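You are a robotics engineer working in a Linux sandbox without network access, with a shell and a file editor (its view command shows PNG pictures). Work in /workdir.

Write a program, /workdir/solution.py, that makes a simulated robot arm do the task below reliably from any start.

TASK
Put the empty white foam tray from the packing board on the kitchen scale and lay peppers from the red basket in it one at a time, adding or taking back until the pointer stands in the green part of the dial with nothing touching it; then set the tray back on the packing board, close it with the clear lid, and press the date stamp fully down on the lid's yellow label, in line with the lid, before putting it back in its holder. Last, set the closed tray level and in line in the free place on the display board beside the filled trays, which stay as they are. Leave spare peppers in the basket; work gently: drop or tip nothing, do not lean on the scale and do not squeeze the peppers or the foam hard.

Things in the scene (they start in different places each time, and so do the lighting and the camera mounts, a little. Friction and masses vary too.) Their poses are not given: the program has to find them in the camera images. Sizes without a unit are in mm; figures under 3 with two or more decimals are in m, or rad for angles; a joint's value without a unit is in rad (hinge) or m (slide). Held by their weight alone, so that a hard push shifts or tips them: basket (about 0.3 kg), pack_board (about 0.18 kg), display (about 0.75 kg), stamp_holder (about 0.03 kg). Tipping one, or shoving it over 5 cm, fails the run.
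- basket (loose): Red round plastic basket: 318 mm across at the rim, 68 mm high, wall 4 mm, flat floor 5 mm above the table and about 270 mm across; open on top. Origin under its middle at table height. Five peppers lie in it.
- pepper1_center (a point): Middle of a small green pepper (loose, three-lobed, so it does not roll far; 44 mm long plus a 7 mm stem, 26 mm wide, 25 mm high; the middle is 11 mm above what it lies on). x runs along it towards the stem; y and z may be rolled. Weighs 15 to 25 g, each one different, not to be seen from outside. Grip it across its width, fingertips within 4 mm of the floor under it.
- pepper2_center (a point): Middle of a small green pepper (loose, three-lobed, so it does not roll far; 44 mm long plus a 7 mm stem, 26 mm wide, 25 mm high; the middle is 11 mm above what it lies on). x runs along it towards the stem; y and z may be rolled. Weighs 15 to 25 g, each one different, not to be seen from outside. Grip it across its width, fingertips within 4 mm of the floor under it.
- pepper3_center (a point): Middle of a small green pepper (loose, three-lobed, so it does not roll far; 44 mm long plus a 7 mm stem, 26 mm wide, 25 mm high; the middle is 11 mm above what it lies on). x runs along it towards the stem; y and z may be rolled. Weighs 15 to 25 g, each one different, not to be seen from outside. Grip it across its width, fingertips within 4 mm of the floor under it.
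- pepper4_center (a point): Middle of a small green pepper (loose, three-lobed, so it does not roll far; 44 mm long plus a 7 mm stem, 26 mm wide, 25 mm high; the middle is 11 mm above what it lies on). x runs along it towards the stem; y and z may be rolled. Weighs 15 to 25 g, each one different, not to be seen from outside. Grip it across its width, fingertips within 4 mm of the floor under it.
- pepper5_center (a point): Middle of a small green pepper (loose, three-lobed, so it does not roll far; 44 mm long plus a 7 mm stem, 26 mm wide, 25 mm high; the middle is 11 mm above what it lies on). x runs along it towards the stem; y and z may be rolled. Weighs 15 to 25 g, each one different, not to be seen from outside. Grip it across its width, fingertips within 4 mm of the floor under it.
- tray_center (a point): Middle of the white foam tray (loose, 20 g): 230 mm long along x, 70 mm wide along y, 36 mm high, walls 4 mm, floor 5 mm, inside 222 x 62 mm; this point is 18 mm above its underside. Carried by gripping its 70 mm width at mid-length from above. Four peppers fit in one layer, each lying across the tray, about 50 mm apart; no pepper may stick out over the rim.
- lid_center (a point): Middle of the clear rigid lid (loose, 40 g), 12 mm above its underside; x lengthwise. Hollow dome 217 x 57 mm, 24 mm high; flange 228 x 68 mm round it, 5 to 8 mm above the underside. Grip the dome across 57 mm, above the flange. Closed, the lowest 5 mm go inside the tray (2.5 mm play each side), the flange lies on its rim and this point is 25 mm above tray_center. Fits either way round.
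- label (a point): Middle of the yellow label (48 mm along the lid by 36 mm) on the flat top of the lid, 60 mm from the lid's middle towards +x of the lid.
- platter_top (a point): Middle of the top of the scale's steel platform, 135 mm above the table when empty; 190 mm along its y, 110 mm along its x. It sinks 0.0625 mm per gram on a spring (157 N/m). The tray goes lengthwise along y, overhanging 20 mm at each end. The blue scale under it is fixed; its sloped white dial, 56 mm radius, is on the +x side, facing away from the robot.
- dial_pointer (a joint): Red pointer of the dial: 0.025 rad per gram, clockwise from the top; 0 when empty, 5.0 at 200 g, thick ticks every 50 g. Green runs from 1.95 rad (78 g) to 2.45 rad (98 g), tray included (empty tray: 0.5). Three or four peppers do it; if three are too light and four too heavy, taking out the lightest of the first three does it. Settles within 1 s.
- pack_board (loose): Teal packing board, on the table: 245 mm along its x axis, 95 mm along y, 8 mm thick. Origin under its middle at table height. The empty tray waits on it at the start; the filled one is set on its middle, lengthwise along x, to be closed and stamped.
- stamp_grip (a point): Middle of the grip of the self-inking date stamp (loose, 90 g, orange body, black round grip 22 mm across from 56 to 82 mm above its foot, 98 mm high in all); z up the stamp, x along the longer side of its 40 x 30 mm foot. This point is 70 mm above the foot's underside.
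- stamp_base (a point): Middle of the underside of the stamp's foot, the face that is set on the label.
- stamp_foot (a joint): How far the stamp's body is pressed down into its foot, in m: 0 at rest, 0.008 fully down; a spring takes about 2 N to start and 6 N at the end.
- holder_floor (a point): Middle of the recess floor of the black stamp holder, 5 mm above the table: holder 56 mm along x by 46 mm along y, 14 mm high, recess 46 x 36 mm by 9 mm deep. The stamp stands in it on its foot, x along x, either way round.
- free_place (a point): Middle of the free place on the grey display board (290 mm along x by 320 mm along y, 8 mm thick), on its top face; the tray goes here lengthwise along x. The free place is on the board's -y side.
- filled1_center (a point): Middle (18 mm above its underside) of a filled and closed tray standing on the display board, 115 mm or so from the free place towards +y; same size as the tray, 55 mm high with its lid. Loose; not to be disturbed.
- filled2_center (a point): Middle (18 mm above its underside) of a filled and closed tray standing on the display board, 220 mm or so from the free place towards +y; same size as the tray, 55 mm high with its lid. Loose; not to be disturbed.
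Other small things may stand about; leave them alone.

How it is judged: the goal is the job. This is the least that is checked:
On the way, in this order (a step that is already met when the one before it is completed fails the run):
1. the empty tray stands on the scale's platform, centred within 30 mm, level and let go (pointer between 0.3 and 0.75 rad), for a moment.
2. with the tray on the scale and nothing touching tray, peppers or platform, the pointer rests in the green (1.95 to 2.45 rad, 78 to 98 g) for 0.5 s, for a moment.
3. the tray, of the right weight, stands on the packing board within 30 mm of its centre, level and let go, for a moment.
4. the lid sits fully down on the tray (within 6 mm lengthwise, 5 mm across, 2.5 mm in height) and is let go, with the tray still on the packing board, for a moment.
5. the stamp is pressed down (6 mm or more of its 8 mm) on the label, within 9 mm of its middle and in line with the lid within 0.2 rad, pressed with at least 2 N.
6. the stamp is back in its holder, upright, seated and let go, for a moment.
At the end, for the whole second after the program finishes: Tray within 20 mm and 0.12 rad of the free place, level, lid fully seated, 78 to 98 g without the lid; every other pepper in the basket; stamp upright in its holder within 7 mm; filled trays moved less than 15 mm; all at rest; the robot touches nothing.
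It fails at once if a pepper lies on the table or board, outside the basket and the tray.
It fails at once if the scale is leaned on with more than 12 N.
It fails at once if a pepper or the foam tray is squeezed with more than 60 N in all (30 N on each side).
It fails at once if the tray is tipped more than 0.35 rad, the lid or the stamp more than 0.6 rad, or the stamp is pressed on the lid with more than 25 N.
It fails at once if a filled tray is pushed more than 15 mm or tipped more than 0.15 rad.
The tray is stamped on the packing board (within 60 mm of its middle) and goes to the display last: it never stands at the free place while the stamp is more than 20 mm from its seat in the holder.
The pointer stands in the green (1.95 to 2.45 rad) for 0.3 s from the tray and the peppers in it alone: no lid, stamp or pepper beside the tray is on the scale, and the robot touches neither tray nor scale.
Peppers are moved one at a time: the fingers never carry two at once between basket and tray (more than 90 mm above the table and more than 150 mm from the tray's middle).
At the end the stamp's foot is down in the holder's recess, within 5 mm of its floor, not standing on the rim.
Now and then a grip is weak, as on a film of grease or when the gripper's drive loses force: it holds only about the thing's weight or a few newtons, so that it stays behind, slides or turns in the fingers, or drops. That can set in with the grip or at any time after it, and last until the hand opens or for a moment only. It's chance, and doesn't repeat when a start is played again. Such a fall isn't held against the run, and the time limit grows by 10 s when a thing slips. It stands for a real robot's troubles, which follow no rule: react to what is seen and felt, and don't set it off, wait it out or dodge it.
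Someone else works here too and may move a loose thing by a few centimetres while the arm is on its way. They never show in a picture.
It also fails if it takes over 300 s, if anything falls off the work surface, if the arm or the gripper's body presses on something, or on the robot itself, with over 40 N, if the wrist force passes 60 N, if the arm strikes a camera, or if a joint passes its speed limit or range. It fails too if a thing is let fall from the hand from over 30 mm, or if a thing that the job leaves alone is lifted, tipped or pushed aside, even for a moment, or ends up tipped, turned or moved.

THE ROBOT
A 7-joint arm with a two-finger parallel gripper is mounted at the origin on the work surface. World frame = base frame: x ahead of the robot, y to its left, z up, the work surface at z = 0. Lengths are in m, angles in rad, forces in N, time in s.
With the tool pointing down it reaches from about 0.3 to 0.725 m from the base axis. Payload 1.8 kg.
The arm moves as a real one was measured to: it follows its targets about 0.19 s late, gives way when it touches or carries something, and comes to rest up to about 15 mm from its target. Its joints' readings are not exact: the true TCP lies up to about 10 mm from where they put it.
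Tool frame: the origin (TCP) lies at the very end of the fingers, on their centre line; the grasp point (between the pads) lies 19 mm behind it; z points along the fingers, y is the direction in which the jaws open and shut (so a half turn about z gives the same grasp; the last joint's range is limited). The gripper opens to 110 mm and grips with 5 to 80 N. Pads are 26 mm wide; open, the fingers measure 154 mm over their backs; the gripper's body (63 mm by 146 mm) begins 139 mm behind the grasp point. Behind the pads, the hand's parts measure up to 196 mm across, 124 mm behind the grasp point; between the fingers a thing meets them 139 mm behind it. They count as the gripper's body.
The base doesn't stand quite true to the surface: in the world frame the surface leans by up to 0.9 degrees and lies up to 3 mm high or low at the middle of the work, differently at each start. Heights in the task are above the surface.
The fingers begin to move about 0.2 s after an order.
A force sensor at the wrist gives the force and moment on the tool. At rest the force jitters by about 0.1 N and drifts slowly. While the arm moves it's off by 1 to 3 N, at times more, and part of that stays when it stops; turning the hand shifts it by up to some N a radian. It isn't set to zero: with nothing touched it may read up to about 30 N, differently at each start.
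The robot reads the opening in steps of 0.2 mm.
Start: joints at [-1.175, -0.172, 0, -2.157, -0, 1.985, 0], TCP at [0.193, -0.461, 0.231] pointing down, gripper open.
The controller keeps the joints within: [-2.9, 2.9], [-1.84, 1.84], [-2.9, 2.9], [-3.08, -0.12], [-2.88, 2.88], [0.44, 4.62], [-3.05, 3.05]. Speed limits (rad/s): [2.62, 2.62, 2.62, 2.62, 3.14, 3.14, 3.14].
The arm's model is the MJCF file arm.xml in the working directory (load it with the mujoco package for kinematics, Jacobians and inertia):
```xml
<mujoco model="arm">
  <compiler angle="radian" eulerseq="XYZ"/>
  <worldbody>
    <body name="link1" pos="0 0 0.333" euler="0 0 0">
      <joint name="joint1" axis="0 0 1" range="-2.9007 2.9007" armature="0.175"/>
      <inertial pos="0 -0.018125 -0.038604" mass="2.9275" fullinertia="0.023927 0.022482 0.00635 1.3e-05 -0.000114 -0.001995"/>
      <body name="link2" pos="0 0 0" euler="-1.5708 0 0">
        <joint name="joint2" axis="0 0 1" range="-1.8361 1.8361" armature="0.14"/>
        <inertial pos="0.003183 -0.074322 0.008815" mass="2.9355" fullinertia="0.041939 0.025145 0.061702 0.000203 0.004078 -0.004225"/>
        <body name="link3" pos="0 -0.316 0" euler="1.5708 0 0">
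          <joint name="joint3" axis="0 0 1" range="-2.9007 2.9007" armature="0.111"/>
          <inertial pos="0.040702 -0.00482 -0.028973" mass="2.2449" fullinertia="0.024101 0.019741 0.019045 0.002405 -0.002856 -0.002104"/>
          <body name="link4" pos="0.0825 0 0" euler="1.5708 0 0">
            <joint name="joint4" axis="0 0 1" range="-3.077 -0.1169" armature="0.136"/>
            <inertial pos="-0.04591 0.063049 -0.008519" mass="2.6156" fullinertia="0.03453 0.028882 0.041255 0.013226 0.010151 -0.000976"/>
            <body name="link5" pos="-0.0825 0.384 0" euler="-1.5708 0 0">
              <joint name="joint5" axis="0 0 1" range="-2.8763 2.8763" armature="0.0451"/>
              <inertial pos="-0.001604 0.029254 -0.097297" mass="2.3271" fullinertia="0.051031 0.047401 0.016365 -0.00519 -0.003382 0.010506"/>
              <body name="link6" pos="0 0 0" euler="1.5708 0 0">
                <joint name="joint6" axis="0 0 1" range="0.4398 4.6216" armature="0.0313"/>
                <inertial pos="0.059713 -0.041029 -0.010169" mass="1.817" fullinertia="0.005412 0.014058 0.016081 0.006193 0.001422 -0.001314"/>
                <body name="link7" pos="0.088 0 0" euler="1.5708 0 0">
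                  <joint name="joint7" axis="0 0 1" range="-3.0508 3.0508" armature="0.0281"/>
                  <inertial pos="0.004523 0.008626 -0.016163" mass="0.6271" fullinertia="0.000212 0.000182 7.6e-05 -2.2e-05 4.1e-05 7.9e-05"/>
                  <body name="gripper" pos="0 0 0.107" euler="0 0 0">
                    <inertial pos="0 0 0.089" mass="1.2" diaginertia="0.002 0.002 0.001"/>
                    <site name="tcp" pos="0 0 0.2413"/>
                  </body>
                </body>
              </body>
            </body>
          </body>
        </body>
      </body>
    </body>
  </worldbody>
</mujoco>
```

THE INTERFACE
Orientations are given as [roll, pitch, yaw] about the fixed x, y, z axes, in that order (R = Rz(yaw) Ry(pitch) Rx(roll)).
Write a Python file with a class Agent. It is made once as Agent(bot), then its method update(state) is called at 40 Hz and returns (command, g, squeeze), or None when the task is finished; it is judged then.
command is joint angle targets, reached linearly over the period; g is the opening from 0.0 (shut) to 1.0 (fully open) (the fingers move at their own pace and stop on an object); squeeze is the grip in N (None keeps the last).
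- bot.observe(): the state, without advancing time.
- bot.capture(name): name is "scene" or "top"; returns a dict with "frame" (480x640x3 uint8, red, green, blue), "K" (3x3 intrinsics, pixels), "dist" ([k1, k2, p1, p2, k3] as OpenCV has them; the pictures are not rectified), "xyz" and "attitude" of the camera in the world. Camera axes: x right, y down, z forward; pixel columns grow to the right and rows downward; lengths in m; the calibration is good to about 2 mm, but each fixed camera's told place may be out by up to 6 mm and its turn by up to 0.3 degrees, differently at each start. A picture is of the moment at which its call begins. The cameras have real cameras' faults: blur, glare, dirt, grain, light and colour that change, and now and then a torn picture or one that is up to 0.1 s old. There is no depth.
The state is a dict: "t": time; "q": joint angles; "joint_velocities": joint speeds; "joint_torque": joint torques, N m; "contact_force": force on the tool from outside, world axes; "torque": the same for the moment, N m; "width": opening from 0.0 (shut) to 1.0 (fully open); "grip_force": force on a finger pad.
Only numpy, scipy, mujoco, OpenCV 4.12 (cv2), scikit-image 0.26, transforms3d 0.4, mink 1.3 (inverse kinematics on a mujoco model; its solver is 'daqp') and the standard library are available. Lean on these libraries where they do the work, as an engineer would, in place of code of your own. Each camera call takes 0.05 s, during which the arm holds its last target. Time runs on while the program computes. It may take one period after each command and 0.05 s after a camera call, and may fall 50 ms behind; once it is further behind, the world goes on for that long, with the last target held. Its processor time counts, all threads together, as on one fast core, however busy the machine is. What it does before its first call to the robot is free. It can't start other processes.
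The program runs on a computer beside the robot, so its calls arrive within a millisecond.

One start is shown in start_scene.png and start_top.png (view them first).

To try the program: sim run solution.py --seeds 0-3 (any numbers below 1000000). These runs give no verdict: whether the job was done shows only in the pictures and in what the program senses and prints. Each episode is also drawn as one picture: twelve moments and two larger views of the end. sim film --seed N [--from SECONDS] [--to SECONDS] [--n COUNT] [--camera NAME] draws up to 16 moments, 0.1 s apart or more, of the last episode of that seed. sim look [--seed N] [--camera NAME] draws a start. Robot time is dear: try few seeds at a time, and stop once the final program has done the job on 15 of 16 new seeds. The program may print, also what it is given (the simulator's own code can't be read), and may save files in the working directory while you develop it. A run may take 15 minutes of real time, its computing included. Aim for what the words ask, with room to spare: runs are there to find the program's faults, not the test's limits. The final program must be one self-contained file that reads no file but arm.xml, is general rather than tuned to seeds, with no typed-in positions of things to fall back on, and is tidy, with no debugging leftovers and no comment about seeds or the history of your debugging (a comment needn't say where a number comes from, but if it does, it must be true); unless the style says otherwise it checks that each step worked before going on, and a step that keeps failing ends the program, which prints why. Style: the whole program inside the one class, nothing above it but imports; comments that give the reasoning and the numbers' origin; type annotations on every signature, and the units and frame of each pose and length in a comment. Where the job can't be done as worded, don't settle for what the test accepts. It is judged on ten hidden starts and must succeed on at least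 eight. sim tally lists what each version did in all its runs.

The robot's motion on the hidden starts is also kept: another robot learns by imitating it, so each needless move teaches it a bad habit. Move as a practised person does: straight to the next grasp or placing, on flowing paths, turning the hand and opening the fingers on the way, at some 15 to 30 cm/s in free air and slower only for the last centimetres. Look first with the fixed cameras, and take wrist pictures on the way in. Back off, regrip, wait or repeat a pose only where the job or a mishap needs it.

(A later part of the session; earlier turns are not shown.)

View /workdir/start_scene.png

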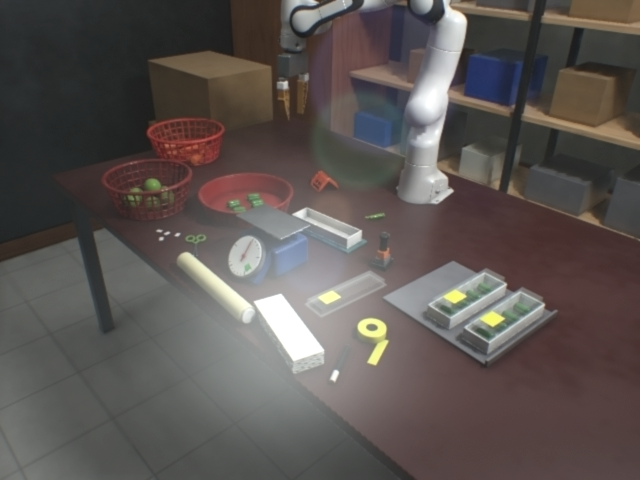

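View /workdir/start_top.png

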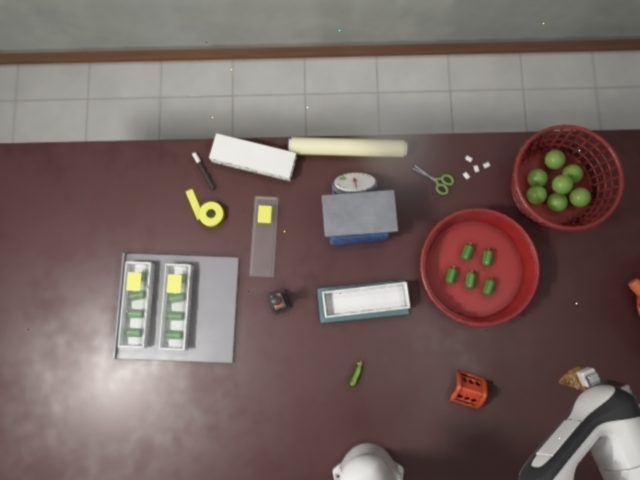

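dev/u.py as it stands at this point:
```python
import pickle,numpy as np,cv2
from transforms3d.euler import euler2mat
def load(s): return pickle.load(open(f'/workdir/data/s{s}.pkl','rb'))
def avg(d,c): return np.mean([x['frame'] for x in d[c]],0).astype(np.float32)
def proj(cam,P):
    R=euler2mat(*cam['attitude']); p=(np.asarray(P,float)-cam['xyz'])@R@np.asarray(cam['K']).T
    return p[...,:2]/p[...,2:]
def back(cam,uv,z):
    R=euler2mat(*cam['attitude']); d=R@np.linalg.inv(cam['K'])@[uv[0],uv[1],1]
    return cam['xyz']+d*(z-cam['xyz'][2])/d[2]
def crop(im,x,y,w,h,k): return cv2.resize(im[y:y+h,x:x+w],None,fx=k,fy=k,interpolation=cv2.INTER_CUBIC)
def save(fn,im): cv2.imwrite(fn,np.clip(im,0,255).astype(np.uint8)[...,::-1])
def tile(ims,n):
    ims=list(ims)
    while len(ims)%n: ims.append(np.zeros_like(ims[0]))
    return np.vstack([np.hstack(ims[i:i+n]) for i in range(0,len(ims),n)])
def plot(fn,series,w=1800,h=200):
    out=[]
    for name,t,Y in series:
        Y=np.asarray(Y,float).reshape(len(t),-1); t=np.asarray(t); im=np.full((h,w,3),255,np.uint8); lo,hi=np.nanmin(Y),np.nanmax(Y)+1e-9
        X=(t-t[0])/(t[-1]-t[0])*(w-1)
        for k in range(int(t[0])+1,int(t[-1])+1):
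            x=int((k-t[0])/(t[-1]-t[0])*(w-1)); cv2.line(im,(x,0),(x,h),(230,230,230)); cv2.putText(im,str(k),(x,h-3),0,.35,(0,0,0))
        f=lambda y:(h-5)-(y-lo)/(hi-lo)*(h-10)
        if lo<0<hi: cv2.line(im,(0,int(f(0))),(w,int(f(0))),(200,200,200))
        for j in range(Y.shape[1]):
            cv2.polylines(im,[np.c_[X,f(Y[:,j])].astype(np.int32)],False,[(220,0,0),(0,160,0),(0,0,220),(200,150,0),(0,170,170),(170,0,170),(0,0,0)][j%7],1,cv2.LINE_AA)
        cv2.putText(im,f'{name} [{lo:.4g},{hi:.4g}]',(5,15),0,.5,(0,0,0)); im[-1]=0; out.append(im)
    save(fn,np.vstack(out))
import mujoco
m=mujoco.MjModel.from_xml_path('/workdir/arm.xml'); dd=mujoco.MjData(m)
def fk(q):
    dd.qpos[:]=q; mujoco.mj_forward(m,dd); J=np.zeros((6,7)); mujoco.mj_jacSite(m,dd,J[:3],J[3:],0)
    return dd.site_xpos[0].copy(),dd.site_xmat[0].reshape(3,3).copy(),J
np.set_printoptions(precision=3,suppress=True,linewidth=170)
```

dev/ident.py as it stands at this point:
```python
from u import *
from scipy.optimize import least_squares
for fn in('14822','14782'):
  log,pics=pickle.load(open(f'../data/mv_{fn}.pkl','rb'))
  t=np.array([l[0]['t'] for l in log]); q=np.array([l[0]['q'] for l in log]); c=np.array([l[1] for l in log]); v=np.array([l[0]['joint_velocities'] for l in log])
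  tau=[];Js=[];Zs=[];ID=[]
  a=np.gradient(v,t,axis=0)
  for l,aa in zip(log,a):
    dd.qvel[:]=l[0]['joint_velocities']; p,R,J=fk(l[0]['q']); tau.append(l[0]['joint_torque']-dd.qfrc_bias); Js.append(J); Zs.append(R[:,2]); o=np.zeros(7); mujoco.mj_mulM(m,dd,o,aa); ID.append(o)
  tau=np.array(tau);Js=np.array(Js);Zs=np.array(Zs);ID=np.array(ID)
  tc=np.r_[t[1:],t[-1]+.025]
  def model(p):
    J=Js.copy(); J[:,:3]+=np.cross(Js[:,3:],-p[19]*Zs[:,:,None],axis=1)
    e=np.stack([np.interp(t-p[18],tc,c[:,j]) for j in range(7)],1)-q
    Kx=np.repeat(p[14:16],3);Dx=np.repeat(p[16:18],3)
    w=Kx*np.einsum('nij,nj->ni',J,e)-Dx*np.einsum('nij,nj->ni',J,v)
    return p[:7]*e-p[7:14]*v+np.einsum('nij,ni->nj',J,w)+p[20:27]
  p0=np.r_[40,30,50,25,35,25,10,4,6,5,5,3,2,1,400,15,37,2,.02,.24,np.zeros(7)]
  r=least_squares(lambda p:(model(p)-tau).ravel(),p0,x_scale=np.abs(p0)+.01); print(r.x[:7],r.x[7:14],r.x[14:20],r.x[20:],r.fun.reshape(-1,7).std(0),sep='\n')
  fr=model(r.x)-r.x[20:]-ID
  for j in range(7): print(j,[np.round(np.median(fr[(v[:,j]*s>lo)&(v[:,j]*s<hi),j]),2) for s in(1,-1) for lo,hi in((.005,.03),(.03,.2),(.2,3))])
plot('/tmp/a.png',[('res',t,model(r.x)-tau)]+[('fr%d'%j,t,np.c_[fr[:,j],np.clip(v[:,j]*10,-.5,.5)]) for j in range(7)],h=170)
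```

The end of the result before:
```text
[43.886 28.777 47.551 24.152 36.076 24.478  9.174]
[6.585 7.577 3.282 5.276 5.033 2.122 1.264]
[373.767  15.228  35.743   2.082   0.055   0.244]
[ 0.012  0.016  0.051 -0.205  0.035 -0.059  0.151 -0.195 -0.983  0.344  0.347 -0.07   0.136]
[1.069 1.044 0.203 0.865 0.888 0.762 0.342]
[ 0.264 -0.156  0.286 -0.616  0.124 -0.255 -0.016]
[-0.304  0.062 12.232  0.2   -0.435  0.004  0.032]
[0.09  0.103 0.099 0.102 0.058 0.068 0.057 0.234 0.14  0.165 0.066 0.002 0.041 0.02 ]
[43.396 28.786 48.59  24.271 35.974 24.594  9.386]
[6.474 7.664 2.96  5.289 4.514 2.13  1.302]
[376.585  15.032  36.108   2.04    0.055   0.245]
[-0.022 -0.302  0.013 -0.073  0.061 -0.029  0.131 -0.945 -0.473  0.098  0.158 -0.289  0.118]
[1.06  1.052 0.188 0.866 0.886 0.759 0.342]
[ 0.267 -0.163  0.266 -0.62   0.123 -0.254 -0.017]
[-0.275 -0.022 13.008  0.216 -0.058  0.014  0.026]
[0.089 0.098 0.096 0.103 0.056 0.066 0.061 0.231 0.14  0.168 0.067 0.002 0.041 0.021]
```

```bash
cd /workdir/dev; cat > plant.py <<'E'
from u import *
KQ=np.array([40,30,50,25,35,25,10.]);KX=np.repeat([400,15.],3);DQ=np.array([6.3,7.5,5.5,5.3,4.5,2.1,1.3]);DX=np.repeat([37,2.],3)
FR=np.array([1.,1.05,.65,.87,.88,.76,.35]);BI=np.array([.2,-.15,.2,-.62,.12,-.26,0])
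class Plant:
    def __init__(s,q,fs=1):
        s.m=mujoco.MjModel.from_xml_path('/workdir/arm.xml'); s.m.opt.gravity[:]=0; s.m.opt.timestep=.001; s.m.dof_frictionloss[:]=FR*fs; s.m.opt.noslip_iterations=5
        s.d=mujoco.MjData(s.m); s.d.qpos[:]=q; s.c=q.copy(); s.buf=[q.copy()]*55; mujoco.mj_forward(s.m,s.d)
    def step(s,c,n=25):
        J=np.zeros((6,7))
        for i in range(n):
            s.buf.append(s.c+(c-s.c)*(i+1)/n); e=s.buf.pop(0)-s.d.qpos; v=s.d.qvel
            mujoco.mj_jacSite(s.m,s.d,J[:3],J[3:],0)
            s.d.qfrc_applied[:]=KQ*e-DQ*v+J.T@(KX*(J@e)-DX*(J@v))-BI+s.d.qfrc_bias+J[:3].T@(.7*np.sin(s.d.site_xpos[0][[1,2,0]]*6))
            mujoco.mj_step(s.m,s.d)
        s.c=c.copy()
if __name__=='__main__':
    log,_=pickle.load(open('../data/mv_14822.pkl','rb'))
    C=np.array([l[1] for l in log])[:1120]
    P=Plant(C[0]); E=[]
    for i in range(1100):
        n=int(round((log[i+1][0]['t']-log[i][0]['t'])*1000))-25
        if n>0: P.step(P.c,n)
        P.step(C[i]); E.append(fk(P.d.qpos)[0]-fk(log[i+1][0]['q'])[0])
    print('model err mm',np.std(E,0)*1e3)
    V=np.gradient(C,.025,axis=0);A=np.gradient(V,.025,axis=0)
    def run(kp,ki,fc,e0,fs=1,v0=.01):
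        P=Plant(C[0],fs); I=np.zeros(7); E=[]
        for i in range(len(C)-5):
            q=P.d.qpos.copy(); p,R,J=fk(q); M=np.zeros(7); mujoco.mj_mulM(m,dd,M,A[i+3]); e=C[i]-q; E.append(J@e)
            K=np.diag(KQ)+J.T@(KX[:,None]*J); D=np.diag(DQ)+J.T@(DX[:,None]*J)
            I+=ki*.025*e
            tau=M+D@V[i+3]+BI+fc*FR*np.tanh(V[i+4]/v0+e/e0)
            P.step(C[i+3]+.005*V[i+3]+kp*e+I+np.linalg.solve(K,tau))
        return np.array(E)*1e3
    rest=np.abs(V[:-5]).max(1)<1e-6; S=[]
    for a in [(0,0,1,1e9),(.5,2,.9,1e9),(.5,2,.9,.002),(.5,2,.8,.001),(1,3,.9,.002),(1,3,.9,.002,.75),(1,3,.9,.002,1.25),(.5,3,.9,.004)]:
        E=run(*a); print(a,E.std(0),E[rest].std(0),np.abs(E[rest]).max(0)); S.append((str(a),np.arange(len(E))*.025,E[:,:3]))
    plot('/tmp/a.png',S,h=150)
E
python plant.py
```

View /tmp/a.png

```text
model err mm [2.62  1.404 1.811]
(0, 0, 1, 1000000000.0) [0.788 0.272 0.673 0.713 1.753 0.51 ] [0.762 0.196 0.576 0.78  1.703 0.486] [1.221 1.317 1.114 2.459 3.046 1.378]
(0.5, 2, 0.9, 1000000000.0) [0.336 0.228 0.498 1.113 1.825 2.08 ] [0.222 0.163 0.287 1.014 1.427 1.078] [0.699 0.302 0.595 2.18  2.671 1.812]
(0.5, 2, 0.9, 0.002) [0.299 0.212 0.455 0.676 1.298 1.713] [0.154 0.145 0.243 0.502 0.755 0.796] [0.537 0.292 0.421 1.383 1.712 1.335]
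(0.5, 2, 0.8, 0.001) [0.333 0.243 0.599 0.897 1.733 1.647] [0.089 0.119 0.292 0.457 0.641 0.667] [0.41  0.26  0.701 1.713 2.    1.249]
(1, 3, 0.9, 0.002) [0.316 0.174 0.534 0.566 1.019 1.367] [0.197 0.106 0.338 0.399 0.65  0.622] [0.402 0.264 0.994 1.082 1.28  1.213]
(1, 3, 0.9, 0.002, 0.75) [0.298 0.23  0.339 0.367 0.743 0.92 ] [0.139 0.175 0.167 0.23  0.474 0.548] [0.406 0.355 0.492 0.783 1.112 0.977]
(1, 3, 0.9, 0.002, 1.25) [0.543 0.285 0.877 1.095 2.044 1.86 ] [0.292 0.109 0.375 0.602 0.912 0.709] [0.592 0.282 1.421 1.875 2.197 1.441]
(0.5, 3, 0.9, 0.004) [0.279 0.214 0.525 0.788 1.399 1.72 ] [0.152 0.158 0.29  0.503 0.736 0.686] [0.375 0.344 0.594 1.45  1.681 1.257]
```

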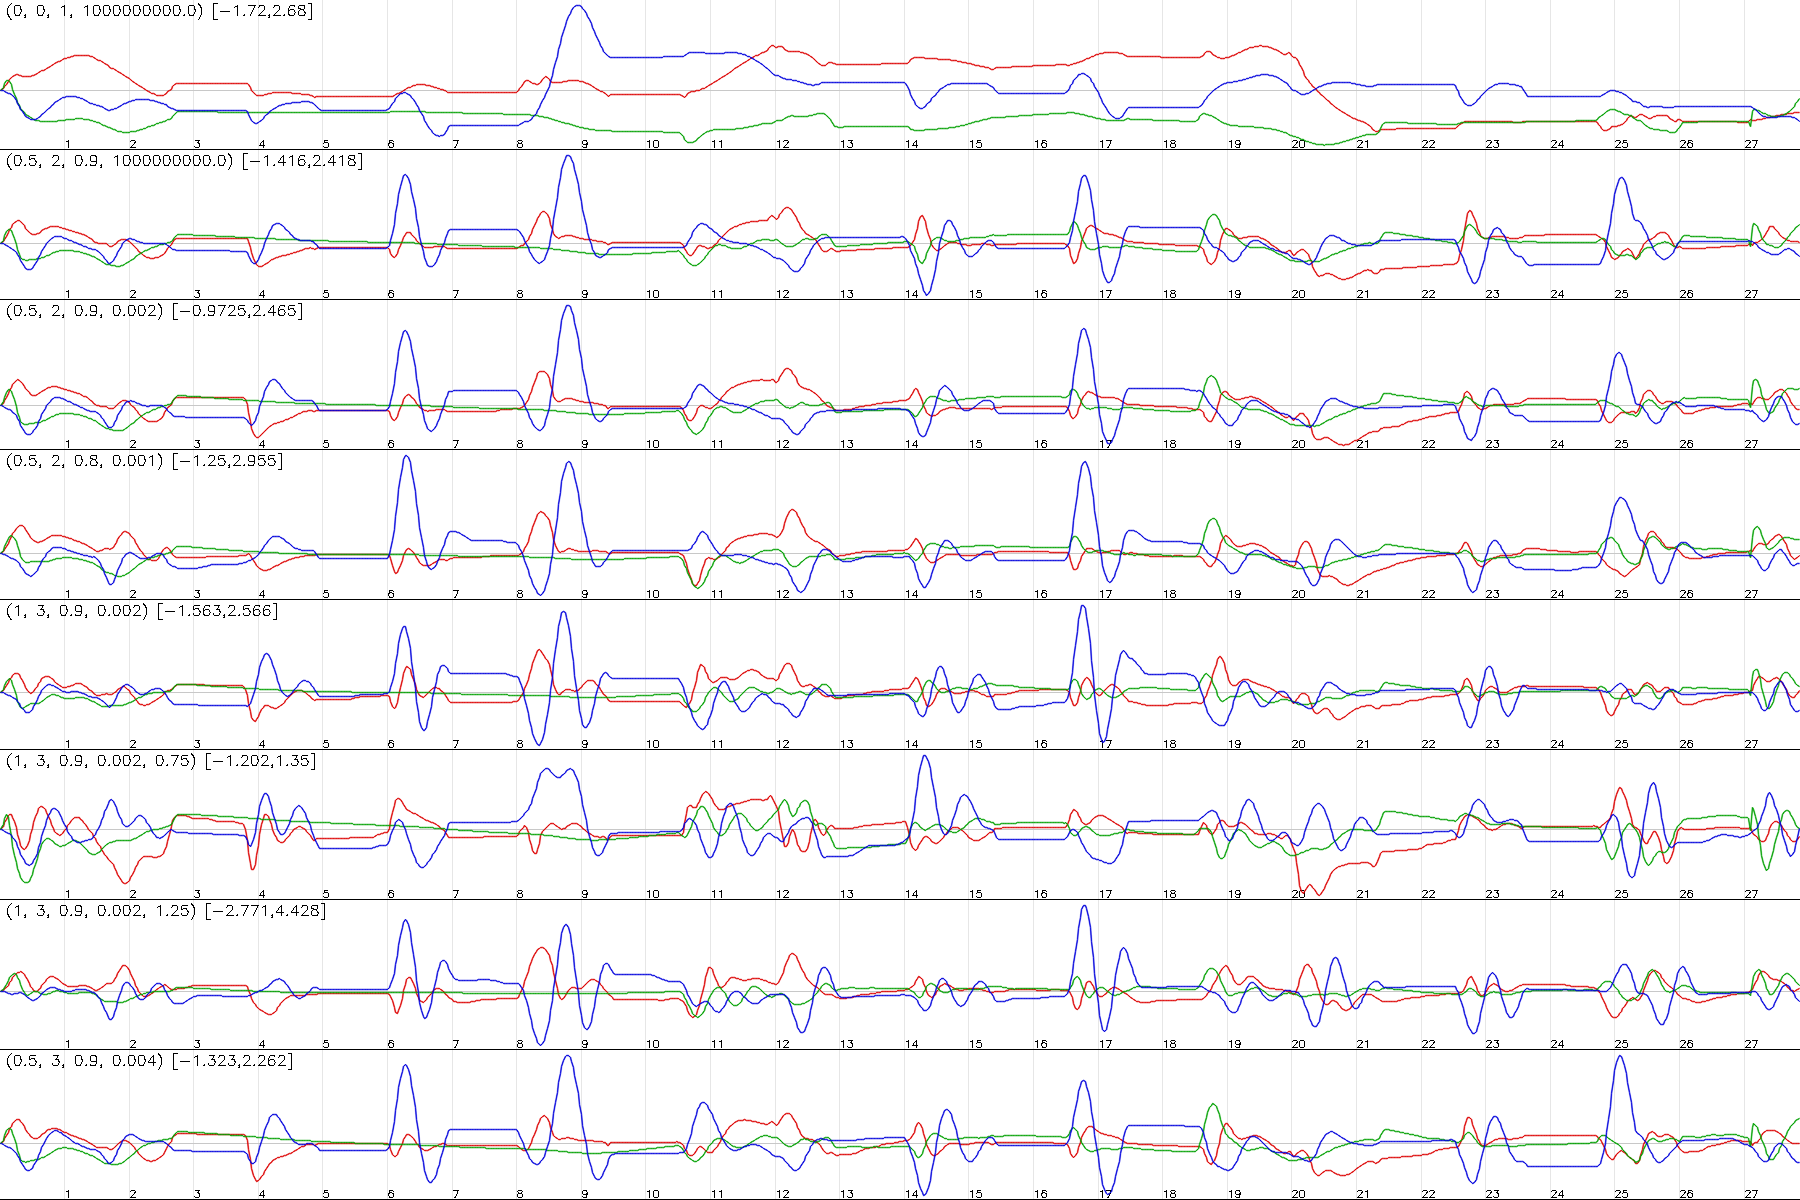

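```bash
cd /workdir/dev; cat > p1.py <<'E'
from collections import deque
from collections.abc import Generator
from dataclasses import dataclass, field
from itertools import combinations
from typing import Any

import cv2
import mujoco
import numpy as np
from numpy import ndarray
from transforms3d.euler import euler2mat


class Agent:
    """Weighs peppers into a foam tray, closes it, stamps it and puts it on display.

    Units are m, rad, s and N; weights are in g. Other units are named where they occur.

    Frames:
      table  the world frame, tilted and raised so that the work surface is z = 0.
             Every position is in this frame unless its comment names another.
      own    fixed to a thing: origin in the middle of its underside, z up.
      tool   origin at the fingertips, z along the fingers, y along the jaws' travel.
    A "pose" is [x, y, z, yaw] (m, rad; table frame) of an upright thing's own frame, or of
    the tool frame pointing straight down.

    The lid has 2.5 mm of play, while cameras, joint readings and table are each out by about
    10 mm. So one Kalman filter estimates all those errors from what the job shows anyway: the
    things seen by both cameras, the hand seen while it grips, and the heights felt by touch.

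    The job is a generator that yields once per control period. It only queues strokes, and
    `update` follows them, so the job can look and think while the arm is moving.
    """

    # Sizes from the task (m; heights above the table or above the thing's own underside).
    BOARD_TOP = 0.008
    PLATTER_TOP = 0.135
    FLOOR = 0.005  # thickness of the floor of basket, tray and stamp holder alike
    TRAY_HEIGHT = 0.036
    LID_SEAT = 0.031  # closed lid's underside above the tray's: the rim less the 5 mm skirt
    LID_HEIGHT = 0.024
    LABEL_OFFSET = 0.060
    STROKE = 0.110  # the jaws' full opening
    SINK = 0.0625e-3  # m per g, the platter's spring
    DIAL_GAIN = 0.025  # rad per g
    GREEN = (78.0, 98.0)  # g

    # Layout of the calibration vector: each camera's shift (m) and turn (rad), the joints'
    # zero errors (rad), and the table's roll, pitch (rad) and height (m); world axes.
    CAMERA = {"top": slice(0, 6), "scene": slice(6, 12)}
    JOINTS = slice(12, 19)
    TABLE = slice(19, 22)
    # Prior spreads, about half the bounds that the task states.
    PRIOR = np.r_[([0.003] * 3 + [0.0026] * 3) * 2, [0.005] * 7, 0.008, 0.008, 0.002]
    PIVOT = np.array([0.51, 0.0, 0.0])  # m, world: middle of the reach, where TABLE applies

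    class Stuck(Exception):
        """A step keeps failing; the message says which and why."""

    @dataclass
    class Shape:
        """What a thing looks like (m, own frame)."""

        edges: ndarray  # (n, 2, 3): middle and half extent of short pieces of visible edge
        solids: list = field(default_factory=list)  # opaque boxes, (low corner, high corner)
        posts: list = field(default_factory=list)  # upright cylinders, (radius, bottom, top)

    @dataclass
    class Picture:
        """A camera picture and the robot's readings at that moment."""

        camera: str
        pixels: ndarray  # float RGB, 0 to 255
        q: ndarray  # rad
        opening: float  # m
        grain: float  # grey levels per pixel: gradients weaker than this are mostly noise
        directions: ndarray | None = None  # see edge_directions

    @dataclass
    class Fit:
        """A shape fitted to pictures."""

        pose: ndarray
        support: float  # share of the unhidden edges that were found, 0 to 1
        spread: ndarray  # standard deviation of each entry of the pose (m, rad)

E
cat > p3.py <<'E'
    # ------------------------------------------------------------------ geometry

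    @staticmethod
    def turn(vector: Any) -> ndarray:
        """Rotation matrix of a rotation vector (rad)."""
        return cv2.Rodrigues(np.asarray(vector, float))[0]

    @staticmethod
    def nearest(angle: float, reference: float, period: float = np.pi) -> float:
        """The angle plus whole periods that is nearest the reference (all rad)."""
        return angle - period * round((angle - reference) / period)

    def compose(self, pose: ndarray, local: Any) -> ndarray:
        """Pose of `local`, [x, y, z, yaw] in the upright frame at `pose`."""
        return pose + np.r_[self.turn([0, 0, pose[3]]) @ np.asarray(local[:3]), local[3]]

    def relative(self, pose: ndarray, other: ndarray) -> ndarray:
        """The pose `other` as [x, y, z, yaw] in the upright frame at `pose`."""
        step = other - pose
        return np.r_[step[:3] @ self.turn([0, 0, pose[3]]), step[3]]

    @staticmethod
    def apart(a: ndarray, b: ndarray) -> float:
        """Horizontal distance (m) between two poses."""
        return float(np.hypot(*(a[:2] - b[:2])))

    def table_frame(self) -> tuple[ndarray, ndarray]:
        """Origin (m) and axes of the table frame in the world frame."""
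        roll, pitch, height = self.calibration[self.TABLE]
        axes = self.turn([roll, pitch, 0])
        return self.PIVOT - axes @ self.PIVOT + [0, 0, height], axes

    def camera_frame(self, camera: str) -> tuple[ndarray, ndarray]:
        """Calibrated position (m) and axes of a camera in the table frame."""
        position, axes, _ = self.cameras[camera]
        error = self.calibration[self.CAMERA[camera]]
        origin, table = self.table_frame()
        return (position + error[:3] - origin) @ table, table.T @ self.turn(error[3:]) @ axes

    def tool_frame(self, q: ndarray) -> tuple[ndarray, ndarray, ndarray]:
        """Calibrated position (m), axes and Jacobian of the tool, table frame, at readings q."""
        self.data.qpos[:] = q + self.calibration[self.JOINTS]
        mujoco.mj_kinematics(self.model, self.data)
        mujoco.mj_comPos(self.model, self.data)
        linear, angular = np.zeros((2, 3, 7))
        mujoco.mj_jacSite(self.model, self.data, linear, angular, 0)
        origin, table = self.table_frame()
        return ((self.data.site_xpos[0] - origin) @ table,
                table.T @ self.data.site_xmat[0].reshape(3, 3),
                np.vstack([table.T @ linear, table.T @ angular]))

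    def tool_pose(self, q: ndarray | None = None) -> ndarray:
        """Pose of the tool at readings q (rad), by default the present ones."""
        q = self.state["q"] if q is None else q
        position, axes, _ = self.tool_frame(q)
        yaw = self.nearest(np.arctan2(axes[1, 0], axes[0, 0]), q[0] - q[6], 2 * np.pi)
        return np.r_[position, yaw]

    def project(self, camera: str, points: ndarray) -> ndarray:
        """Pixels (column, row) of points (m, table frame)."""
        eye, axes = self.camera_frame(camera)
        rays = (points - eye) @ (axes @ self.cameras[camera][2].T)
        return rays[..., :2] / rays[..., 2:]

    # ------------------------------------------------------------------ shapes

    @staticmethod
    def line(a: Any, b: Any, piece: float = 0.016) -> ndarray:
        """Edge pieces, about `piece` m long, from a to b (m, own frame)."""
        a, b = np.array(a), np.array(b)
        count = max(2, round(np.linalg.norm(b - a) / piece))
        step = (b - a) / (count + 0.4)  # keeps off the corners, which blur rounds
        return np.array([[a + (i + 0.7) * step, step / 2] for i in range(count)])

    def outline(self, length: float, width: float, z: float, x: float = 0.0) -> ndarray:
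        """Edge pieces of a level rectangle whose middle is at (x, 0, z) (m, own frame)."""
        corners = [(x + i * length / 2, j * width / 2, z)
                   for i, j in ((1, 1), (-1, 1), (-1, -1), (1, -1))]
        return np.vstack([self.line(corners[i - 1], corners[i]) for i in range(4)])

    def uprights(self, length: float, width: float, bottom: float, top: float) -> ndarray:
        """Edge pieces of the four upright edges of a centred box (m, own frame)."""
        return np.vstack([self.line((x, y, bottom), (x, y, top))
                          for x in (-length / 2, length / 2) for y in (-width / 2, width / 2)])

    @staticmethod
    def circle(radius: float, z: float, count: int) -> ndarray:
        """Edge pieces of a circle round the z axis (m, own frame)."""
        half = np.pi * radius / count
        return np.array([[(radius * np.cos(a), radius * np.sin(a), z),
                          (-half * np.sin(a), half * np.cos(a), 0)]
                         for a in np.linspace(0, 2 * np.pi, count, endpoint=False)])

    @staticmethod
    def box(length: float, width: float, bottom: float, top: float) -> tuple:
        """Low and high corner of a centred box (m, own frame)."""
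        return (-length / 2, -width / 2, bottom), (length / 2, width / 2, top)

    def make_shapes(self) -> dict[str, Shape]:
        """The things' shapes (m, own frames), sized as in the task unless noted."""
        rim = self.outline(0.230, 0.070, self.TRAY_HEIGHT)
        tray = np.vstack([rim, self.outline(0.230, 0.070, 0),
                          self.uprights(0.230, 0.070, 0, self.TRAY_HEIGHT)])
        label = self.outline(0.048, 0.036, self.LID_HEIGHT, self.LABEL_OFFSET)
        holder = np.vstack([self.outline(0.056, 0.046, 0), self.outline(0.056, 0.046, 0.014),
                            self.uprights(0.056, 0.046, 0, 0.014)])
        holder_solids = [self.box(0.056, 0.046, 0, 0.014)]
        # The height of the stamp's foot and the size of its body and knob are read off pictures.
        stamp = np.vstack([self.outline(0.040, 0.030, 0.030), self.uprights(0.040, 0.030, 0.009, 0.030),
                           self.outline(0.034, 0.025, 0.056), self.uprights(0.034, 0.025, 0.032, 0.056),
                           self.outline(0.040, 0.030, 0)])
        stamp_solids = [self.box(0.040, 0.030, 0, 0.030), self.box(0.034, 0.025, 0.030, 0.056),
                        self.box(0.021, 0.021, 0.056, 0.098)]
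        seat = np.array([0, 0, self.FLOOR])
        return {
            "display": self.Shape(self.outline(0.290, 0.320, self.BOARD_TOP)),
            "basket": self.Shape(self.circle(0.159, 0.068, 60)),
            "scale": self.Shape(self.outline(0.110, 0.190, self.PLATTER_TOP),
                                [self.box(0.110, 0.190, 0, self.PLATTER_TOP)]),
            "board": self.Shape(self.outline(0.245, 0.095, self.BOARD_TOP)),
            "tray": self.Shape(tray, [self.box(0.230, 0.070, 0, self.TRAY_HEIGHT)]),
            "lid": self.Shape(np.vstack([self.outline(0.228, 0.068, 0.0065), label, label])),
            "stamp": self.Shape(stamp, stamp_solids, [(0.011, 0.058, 0.082)]),
            "holder": self.Shape(holder, holder_solids),
            "stand": self.Shape(np.vstack([holder, stamp + [seat, 0 * seat]]),  # stamp in holder
                                holder_solids + list(np.array(stamp_solids) + seat),
                                [(0.011, 0.063, 0.087)]),
        }

    def hand_shape(self, opening: float) -> Shape:
        """The hand at a jaw opening (m); sizes (m, tool frame) fitted to pictures of it."""
        H = self.H
        edges = [self.circle(H[0], -H[1], 24)]  # the dark cap on the wrist
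        edges += [self.outline(H[2], H[3], -H[4]), self.uprights(H[2], H[3], -H[5], -H[4])]
        solids = [self.box(H[2], H[3], -H[5], -H[4]), self.box(0.08, 0.08, -0.41, -0.24)]
        for side in (-1, 1):
            pad = side * (opening / 2 + H[6])
            for x in (-1, 1):
                edges.append(self.line((x * H[7], pad, 0), (x * H[8], pad, -0.115)))
                edges.append(self.line((x * H[7], pad + side * H[9], 0),
                                       (x * (H[7] * 0.4 + H[8] * 0.6), pad + side * H[10], -0.070)))
            edges.append(self.line((-H[7], pad, -H[11]), (H[7], pad, -H[11])))
            for low in (0.01, 0.03, 0.05, 0.07):
                near, far = sorted((pad, pad + side * (H[9] + (H[10] - H[9]) * low / 0.07)))
                half = H[7] + (H[8] - H[7]) * low / 0.115
                solids.append(((-half, near, -0.158), (half, far, -low)))
        return self.Shape(np.vstack(edges), solids)

    # ------------------------------------------------------------------ pictures

    def capture(self, camera: str, frames: int = 1) -> Picture:
        """Take a picture; of three or more frames the median is used, which drops a torn one."""
        state = self.bot.observe()
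        shots = [self.bot.capture(camera) for _ in range(frames)]
        intrinsics, distortion = np.array(shots[0]["K"]), np.array(shots[0]["dist"])
        self.cameras[camera] = np.array(shots[0]["xyz"]), euler2mat(*shots[0]["attitude"]), intrinsics
        stack = np.array([shot["frame"] for shot in shots])
        pixels = stack.sum(0, dtype=np.float32)
        if frames > 2:
            pixels -= stack.min(0) + stack.max(0).astype(np.float32)
            frames -= 2
        pixels = cv2.GaussianBlur(pixels / frames, (0, 0), 0.5)
        if distortion.any():
            pixels = cv2.undistort(pixels, intrinsics, distortion)
        steps = np.linalg.norm(pixels[162:400:4, ::4] - pixels[160:398:4, ::4], axis=2) / 2
        return self.Picture(camera, pixels, state["q"], state["width"] * self.STROKE,
                            0.5 + 2 * float(np.median(steps)))

    @staticmethod
    def sample(image: ndarray, at: ndarray, method: int = cv2.INTER_LINEAR) -> ndarray:
        """The image's values on a two-dimensional array of pixels (column, row)."""
        return cv2.remap(image, at.astype(np.float32), None, method)

    def edge_directions(self, picture: Picture) -> ndarray:
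        """Cosine and sine of twice the gradient's direction, fading out where it is only grain.

        Any clear edge counts the same, whatever its colours, so exposure matters little.
        """
        if picture.directions is None:
            dx, dy = (cv2.Sobel(picture.pixels, -1, i, 1 - i, scale=1 / 8) for i in (1, 0))
            xx, yy, xy = (cv2.transform(a * b, np.ones((1, 3))) for a, b in ((dx, dx), (dy, dy), (dx, dy)))
            power = xx + yy
            scale = 0.5 * power + 0.7 * cv2.blur(power, (5, 5)) + picture.grain ** 2
            picture.directions = cv2.merge([(xx - yy) / scale, 2 * xy / scale])
        return picture.directions

    @staticmethod
    def behind(points: ndarray, eye: ndarray, solids: list, origin: ndarray, axes: ndarray,
               margin: float) -> ndarray:
        """Which points (m) are hidden from the eye by boxes grown by `margin` (m)."""
        if not solids:
            return np.zeros(len(points), bool)
        starts, rays = (points - origin) @ axes, (eye - points) @ axes + 1e-12
        corners = np.array(solids) + [[-margin], [margin]]
        low, high = ((corners[:, i, None] - starts) / rays for i in (0, 1))
        enter, leave = np.minimum(low, high).max(2), np.maximum(low, high).min(2)
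        return (leave > np.maximum(enter, 0)).any(0)

    def hidden(self, picture: Picture, points: ndarray, name: str) -> ndarray:
        """Which points (m) of the thing `name` are hidden by the robot or by another thing."""
        eye, _ = self.camera_frame(picture.camera)
        tip, axes, _ = self.tool_frame(picture.q)
        # The arm as a chain of balls (middle, radius; m), sized to cover it in pictures.
        shoulder, elbow, wrist = self.data.xpos[[2, 4, 5]]
        _, across, along = self.data.xmat[5].reshape(3, 3).T
        chains = [(shoulder, elbow, 0.11), (wrist - 0.38 * along, wrist - 0.2 * along, 0.08),
                  (wrist - 0.2 * along + 0.06 * across, wrist + 0.08 * across, 0.065),
                  (wrist + 0.04 * across, wrist - 0.01 * across, 0.07)]
        if name != "hand":
            chains.append((tip - 0.26 * axes[:, 2], tip - 0.41 * axes[:, 2], 0.058))
        balls = np.vstack([np.linspace(np.r_[a, r], np.r_[b, r], 5) for a, b, r in chains])
        rays, offsets = points - eye, balls[:, :3] - eye
        ranges = np.linalg.norm(rays, axis=1, keepdims=True)
        depths = rays @ offsets.T / ranges
        covered = (((offsets ** 2).sum(1) - depths ** 2 < balls[:, 3] ** 2) & (depths < ranges)).any(1)
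        if name != "hand":
            pad = picture.opening / 2
            hand = [self.box(0.063, 0.150, -0.24, -0.158)]
            for thickness, end in ((0.012, 0), (0.024, -0.025), (0.040, -0.055)):
                hand += [((-0.012, pad, -0.158), (0.012, pad + thickness, end)),
                         ((-0.012, -pad - thickness, -0.158), (0.012, -pad, end))]
            covered |= self.behind(points, eye, hand, tip, axes, 0.003)
        for other in ("scale", "tray", "stand"):
            if other in self.poses and other != name and (name, other) not in self.NESTED:
                pose = self.poses[other]
                covered |= self.behind(points, eye, self.shapes[other].solids, pose[:3],
                                       self.turn([0, 0, pose[3]]), 0.004)
        return covered

    def visible_edges(self, picture: Picture, name: str, origin: ndarray, axes: ndarray,
                      alone: bool = False) -> tuple[ndarray, ndarray, ndarray]:
        """A thing's edge pieces that the camera can see, ignoring other things if `alone`.

        Returns their middles (m, table frame), and middles and half extents in pixels.
        """
        shape = self.hand_shape(picture.opening) if name == "hand" else self.shapes[name]
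        eye, _ = self.camera_frame(picture.camera)
        edges = [shape.edges]
        for radius, bottom, top in shape.posts:  # a cylinder's outline depends on the viewpoint
            x, y, _ = (eye - origin) @ axes
            x, y = np.array([-y, x]) * radius / np.hypot(x, y)
            edges += [self.line((s * x, s * y, bottom), (s * x, s * y, top), 0.008) for s in (-1, 1)]
        edges = np.vstack(edges) @ axes.T
        points = edges[:, 0] + origin
        middles = self.project(picture.camera, points)
        halves = self.project(picture.camera, points + edges[:, 1]) - middles
        seen = ~self.behind(points, eye, shape.solids, origin, axes, -0.0003)
        seen &= np.linalg.norm(halves, axis=1) > 0.6  # an edge seen end on has no direction
        if not alone:
            seen &= ~self.hidden(picture, points, name)
        return points[seen], middles[seen], halves[seen]

    @staticmethod
    def edge_signature(halves: ndarray) -> ndarray:
        """What edge_directions shows on edges that run along `halves` (pixels)."""
        angle = 2 * np.arctan2(halves[:, 0], -halves[:, 1])
        return np.c_[np.cos(angle), np.sin(angle)]

    @staticmethod
    def grid(middle: ndarray, counts: Any, step: float) -> ndarray:
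        """Level grid of points (m), `counts` steps of `step` m to each side of `middle`."""
        cells = np.mgrid[-counts[0]:counts[0] + 1, -counts[1]:counts[1] + 1, 0:1]
        return middle[:3] + step * np.moveaxis(cells[..., 0], 0, 2)

    def search(self, pictures: list[Picture], name: str, around: ndarray, span: Any, yaws: ndarray,
               taken: tuple = (), alone: bool = False) -> Generator[None, None, tuple[ndarray, float]]:
        """Best pose and score of a shape within `span` (m along x, y) of the pose `around`.

        `taken` lists (pose, half length, half width) (m) of areas where it cannot be.
        """
        step = 0.003  # m, about a pixel
        counts = np.ceil(np.broadcast_to(span, 2) / step).astype(int)
        edges = self.shapes[name].edges[:, 0]
        plane = around[:3] + [0, 0, np.median(edges[:, 2])]
        border = int((np.linalg.norm(edges[:, :2], axis=1).max() + 2.5 * np.ptp(edges[:, 2])) / step) + 4
        flats = [cv2.split(self.sample(self.edge_directions(picture),
                                       self.project(picture.camera, self.grid(plane, counts + border, step))))
                 for picture in pictures]
        places = self.grid(around, counts, step)
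        distance = np.linalg.norm(places[..., :2], axis=2)
        allowed = (distance > 0.27) & (distance < 0.78)  # the arm's reach and a little more
        for pose, length, width in taken:
            local = np.abs((places - pose[:3]) @ self.turn([0, 0, pose[3]]))
            allowed &= (local[..., 0] > length) | (local[..., 1] > width)
        best, best_score = around, -1.0
        for index, yaw in enumerate(yaws):
            if index % 4 == 0 and self.moving():
                yield
            scores, total = np.zeros(allowed.shape, np.float32), 4
            for picture, (cosine, sine) in zip(pictures, flats):
                points, _, halves = self.visible_edges(picture, name, around[:3], self.turn([0, 0, yaw]), alone)
                eye, _ = self.camera_frame(picture.camera)
                points = eye + (points - eye) * (plane[2] - eye[2]) / (points[:, 2:] - eye[2])
                cells = np.rint((points - plane)[:, :2] / step).astype(int) + border
                for (i, j), (a, b) in zip(cells.clip(0, 2 * border), self.edge_signature(halves).tolist()):
                    window = np.s_[i:i + scores.shape[0], j:j + scores.shape[1]]
                    scores += a * cosine[window] + b * sine[window]
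                total += len(points)
            scores = np.where(allowed, scores / total, -1)
            peak = np.unravel_index(scores.argmax(), scores.shape)
            if scores[peak] > best_score:
                best, best_score = np.r_[places[peak], yaw], float(scores[peak])
        return best, best_score

    def best_shift(self, picture: Picture, middles: ndarray, halves: ndarray, radius: int) -> ndarray:
        """The shift (pixels), up to `radius`, that best lays edge pieces on the picture's edges."""
        shifts = np.mgrid[-radius:radius + 1, -radius:radius + 1].reshape(2, -1).T
        found = self.sample(self.edge_directions(picture), middles + shifts[:, None])
        return shifts[(found * self.edge_signature(halves)).sum((1, 2)).argmax()]

    def measure_edges(self, picture: Picture, middles: ndarray, halves: ndarray, normals: ndarray,
                      reach: float) -> tuple[ndarray, ndarray, ndarray]:
        """Find the edge nearest each piece, within about `reach` pixels along its normal.

        Returns the offsets (pixels), their trust (0 to 1) and which side is brighter (-1 to 1).
        """
        offsets = np.arange(-4, 4.01, 0.25)
        at = (middles[:, None, None] + offsets[:, None, None] * normals[:, None, None]
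              + np.linspace(-0.8, 0.8, 5)[:, None] * halves[:, None, None])
        profiles = self.sample(picture.pixels, at.reshape(len(at), -1, 2), cv2.INTER_CUBIC)
        profiles = profiles.reshape(len(at), len(offsets), 5, 3).mean(2)
        slopes, offsets = (profiles[:, 6:] - profiles[:, :-6]) / 1.5, offsets[4:-4]
        strength = np.linalg.norm(slopes, axis=2)
        left, middle, right = strength[:, :-2], strength[:, 1:-1], strength[:, 2:]
        peaks = middle * ((middle > left) & (middle >= right))
        pick = np.arange(len(at)), (peaks * np.exp(-0.5 * (offsets / reach) ** 2)).argmax(1)
        fine = 0.125 * (right - left)[pick] / np.maximum((2 * middle - left - right)[pick], 1e-6)
        trust = peaks[pick] ** 2 / (peaks[pick] ** 2 + picture.grain ** 2)
        brighter = slopes[:, 1:-1].sum(2)[pick] / (np.sqrt(3) * middle[pick] + 1e-6)
        return offsets[pick[1]] + fine.clip(-0.25, 0.25), trust, brighter

    def fit(self, pictures: list[Picture], name: str, pose: ndarray, learn: bool = False,
            slack: int = 0, freedom: Any = (0.01, 0.01, 0.0001, 0.2)) -> Fit:
        """Fit a shape to the pictures' edges, starting within `slack` + 2 pixels of it.

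        `freedom` is the prior spread of the pose (m, rad). The calibration is adjusted along
        with the pose, and kept if `learn` is set and the fit is good. For the name "hand" the
        joint readings give the place, and `pose` is only a small shift added to it.
        """
        size, start = len(self.calibration), self.calibration.copy()
        # Unknowns: calibration, pose, and per picture three errors common to all its edges
        # (pixels): a shift in column and row, and how far bright areas bleed into dark ones.
        spreads = np.r_[np.ones(size), freedom, [0.15, 0.15, 0.4] * len(pictures)]
        prior = np.diag(spreads ** -2.0)
        prior[:size, :size] = self.information
        change, found = np.zeros(len(spreads)), pose
        for reach in (2.0, 1.2, 0.8):
            rows, misses, trusts = [], [], []
            for index, picture in enumerate(pictures):
                origin, axes = found[:3], self.turn([0, 0, found[3]])
                if name == "hand":
                    tip, axes, jacobian = self.tool_frame(picture.q)
                    origin = origin + tip
                points, middles, halves = self.visible_edges(picture, name, origin, axes)
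                if len(points) < 4:
                    continue
                normals = halves[:, ::-1] * [-1, 1] / np.linalg.norm(halves, axis=1, keepdims=True)
                shift = self.best_shift(picture, middles, halves, slack) if slack else np.zeros(2)
                offsets, trust, brighter = self.measure_edges(picture, middles + shift, halves, normals, reach)
                # How many pixels each edge moves along its normal per m that its point moves.
                nudged = self.project(picture.camera, points[:, None] + 1e-4 * np.eye(3))
                gain = ((nudged - middles[:, None]) * normals[:, None]).sum(2) / 1e-4
                row = np.zeros((len(points), len(spreads)))
                eye, _ = self.camera_frame(picture.camera)
                row[:, self.CAMERA[picture.camera]] = -np.c_[gain, np.cross(points - eye, gain)]
                twist = np.c_[gain, np.cross(points - origin, gain)]
                if name == "hand":
                    row[:, self.JOINTS] = twist @ jacobian
                else:
                    row[:, self.TABLE] = np.c_[np.cross(points - self.PIVOT, gain)[:, :2], gain[:, 2]]
                row[:, size:size + 4] = twist[:, [0, 1, 2, 5]]
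                misses.append(offsets + normals @ shift + row @ change)
                row[:, size + 4 + 3 * index:size + 7 + 3 * index] = np.c_[normals, brighter]
                rows.append(row)
                trusts.append(trust)
            if not rows:
                self.calibration = start
                return self.Fit(pose, 0.0, np.array(freedom))
            rows, misses, trusts = np.vstack(rows), np.concatenate(misses), np.concatenate(trusts)
            weights = trusts
            for tolerance in (1.5 * reach, reach, 0.7 * reach, 0.7 * reach):  # pixels, Cauchy loss
                weighted = rows.T * weights / 0.3 ** 2  # an edge is good to about 0.3 pixels
                normal = prior + weighted @ rows
                change = np.linalg.solve(normal, weighted @ misses)
                weights = trusts / (1 + ((misses - rows @ change) / tolerance) ** 2)
            self.calibration, found, slack = start + change[:size], pose + change[size:size + 4], 0
        covariance = np.linalg.inv(normal)
        result = self.Fit(found, float(weights.mean()), np.sqrt(covariance.diagonal()[size:size + 4]))
        if learn and result.support > 0.4:
            self.information = np.linalg.inv(covariance[:size, :size])
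        else:
            self.calibration = start
        return result

E
cat > v.py <<'E'
from u import *
import time
src=open('p1.py').read()+open('p3.py').read()
exec(src)
class Bot:
    def __init__(s,d): s.d=d; s.i={'top':0,'scene':0}
    def observe(s): return s.d['st'][-1] if isinstance(s.d['st'],list) else s.d['st']
    def capture(s,c): s.i[c]+=1; return s.d[c][(s.i[c]-1)%len(s.d[c])]
class V(Agent):
    NESTED={('lid','tray'),('pepper','tray'),('tray','scale'),('holder','stand'),('stamp','stand')}
    H=np.array([.038,.43,.05,.146,.158,.23,0,.009,.013,.003,.03,0])
    def __init__(s,d):
        s.bot=Bot(d); s.model=m; s.data=mujoco.MjData(m); s.calibration=np.zeros(22); s.information=np.diag(s.PRIOR**-2.); s.cameras={}; s.poses={}; s.shapes=s.make_shapes(); s.state=s.bot.observe()
    def moving(s): return False
def run(g):
    try:
        while 1: next(g)
    except StopIteration as e: return e.value
def overlay(a,pic,items,c,w,h,k,gain=True):
    u=a.project(pic.camera,np.array(c,float)).astype(int); x,y=np.clip(u[0]-w//2,0,640-w),np.clip(u[1]-h//2,0,480-h)
    im=crop(pic.pixels,x,y,w,h,k); lo,hi=np.percentile(im,[.5,99.5]); im=np.clip((im-lo)/(hi-lo),0,1)**.7*255; im=np.ascontiguousarray(im.astype(np.uint8))
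    for n,p in items:
        o,R=(a.tool_frame(pic.q)[:2]) if n=='hand' else (p[:3],a.turn([0,0,p[3]]))
        _,M,H=a.visible_edges(pic,n,o,R)
        for mm,hh in zip(M,H):
            f=lambda v:tuple((((v-[x,y]+.5)*k-.5)*16).astype(int).tolist())
            cv2.line(im,f(mm-hh*.5),f(mm+hh*.5),(0,255,255),1,cv2.LINE_AA,4)
    return im
def survey(a):
    top,sc=a.capture('top',4),a.capture('scene',4); mid=np.array([.45,0,0,0]); span=(.3,.65); out={}; taken=[]
    half=np.arange(-np.pi/2,np.pi/2,.05)
    for n,z,yaws,ex in[('display',0,np.arange(-np.pi/2,np.pi/2,.03),(.16,.18)),('basket',0,[0],(.13,.13)),('scale',0,half,(.09,.11)),('tray',.008,half,(.13,.06)),('lid',0,np.arange(-np.pi,np.pi,.05),(.12,.04))]:
        p,sco=run(a.search([top],n,mid+[0,0,z,0],span,yaws,taken,True)); f=a.fit([top],n,p); a.poses[n]=f.pose; taken.append((f.pose,*ex)); out[n]=(sco,f.support)
    for n in('display','scale','tray','basket','lid'):
        f=a.fit([top,sc],n,a.poses[n],True,8 if n=='display' else 2); a.poses[n]=f.pose; out[n]+=(f.support,)
    p,sco=run(a.search([top,sc],'board',a.poses['tray']*[1,1,0,1],.03,a.poses['tray'][3]+np.arange(-.3,.3,.03))); f=a.fit([top,sc],'board',p); a.poses['board']=f.pose; out['board']=(sco,f.support)
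    p,sco=run(a.search([top,sc],'stand',np.array([.55,.2,0,0]),(.22,.1),half[::2],taken,True)); p,sco=run(a.search([top,sc],'stand',p,.02,half)); f=a.fit([top,sc],'stand',p); a.poses['stand']=f.pose; out['stand']=(sco,f.support)
    return top,sc,out
if __name__=='__main__':
    I=[];S=[];T=[]
    for s in range(16):
        a=V(load(s)); t=time.process_time(); top,sc,out=survey(a); print(s,round(time.process_time()-t,2),{k:np.round(v,2).tolist() for k,v in out.items()}); print('   ',*[a.poses[k][[0,1,3]] for k in a.poses],a.calibration[19:]*1e3)
        I+=[overlay(a,p,a.poses.items(),[.55,.1,.03],320,200,3) for p in(top,sc)]
        S+=[overlay(a,p,[('stand',a.poses['stand'])],a.poses['stand'][:3]+[0,0,.045],34,50,7) for p in(top,sc)]
    save('/tmp/a.png',tile(I[4:6]+I[16:20]+I[22:24],2)); save('/tmp/b.png',tile(S,8))
E
OMP_NUM_THREADS=1 python v.py
```

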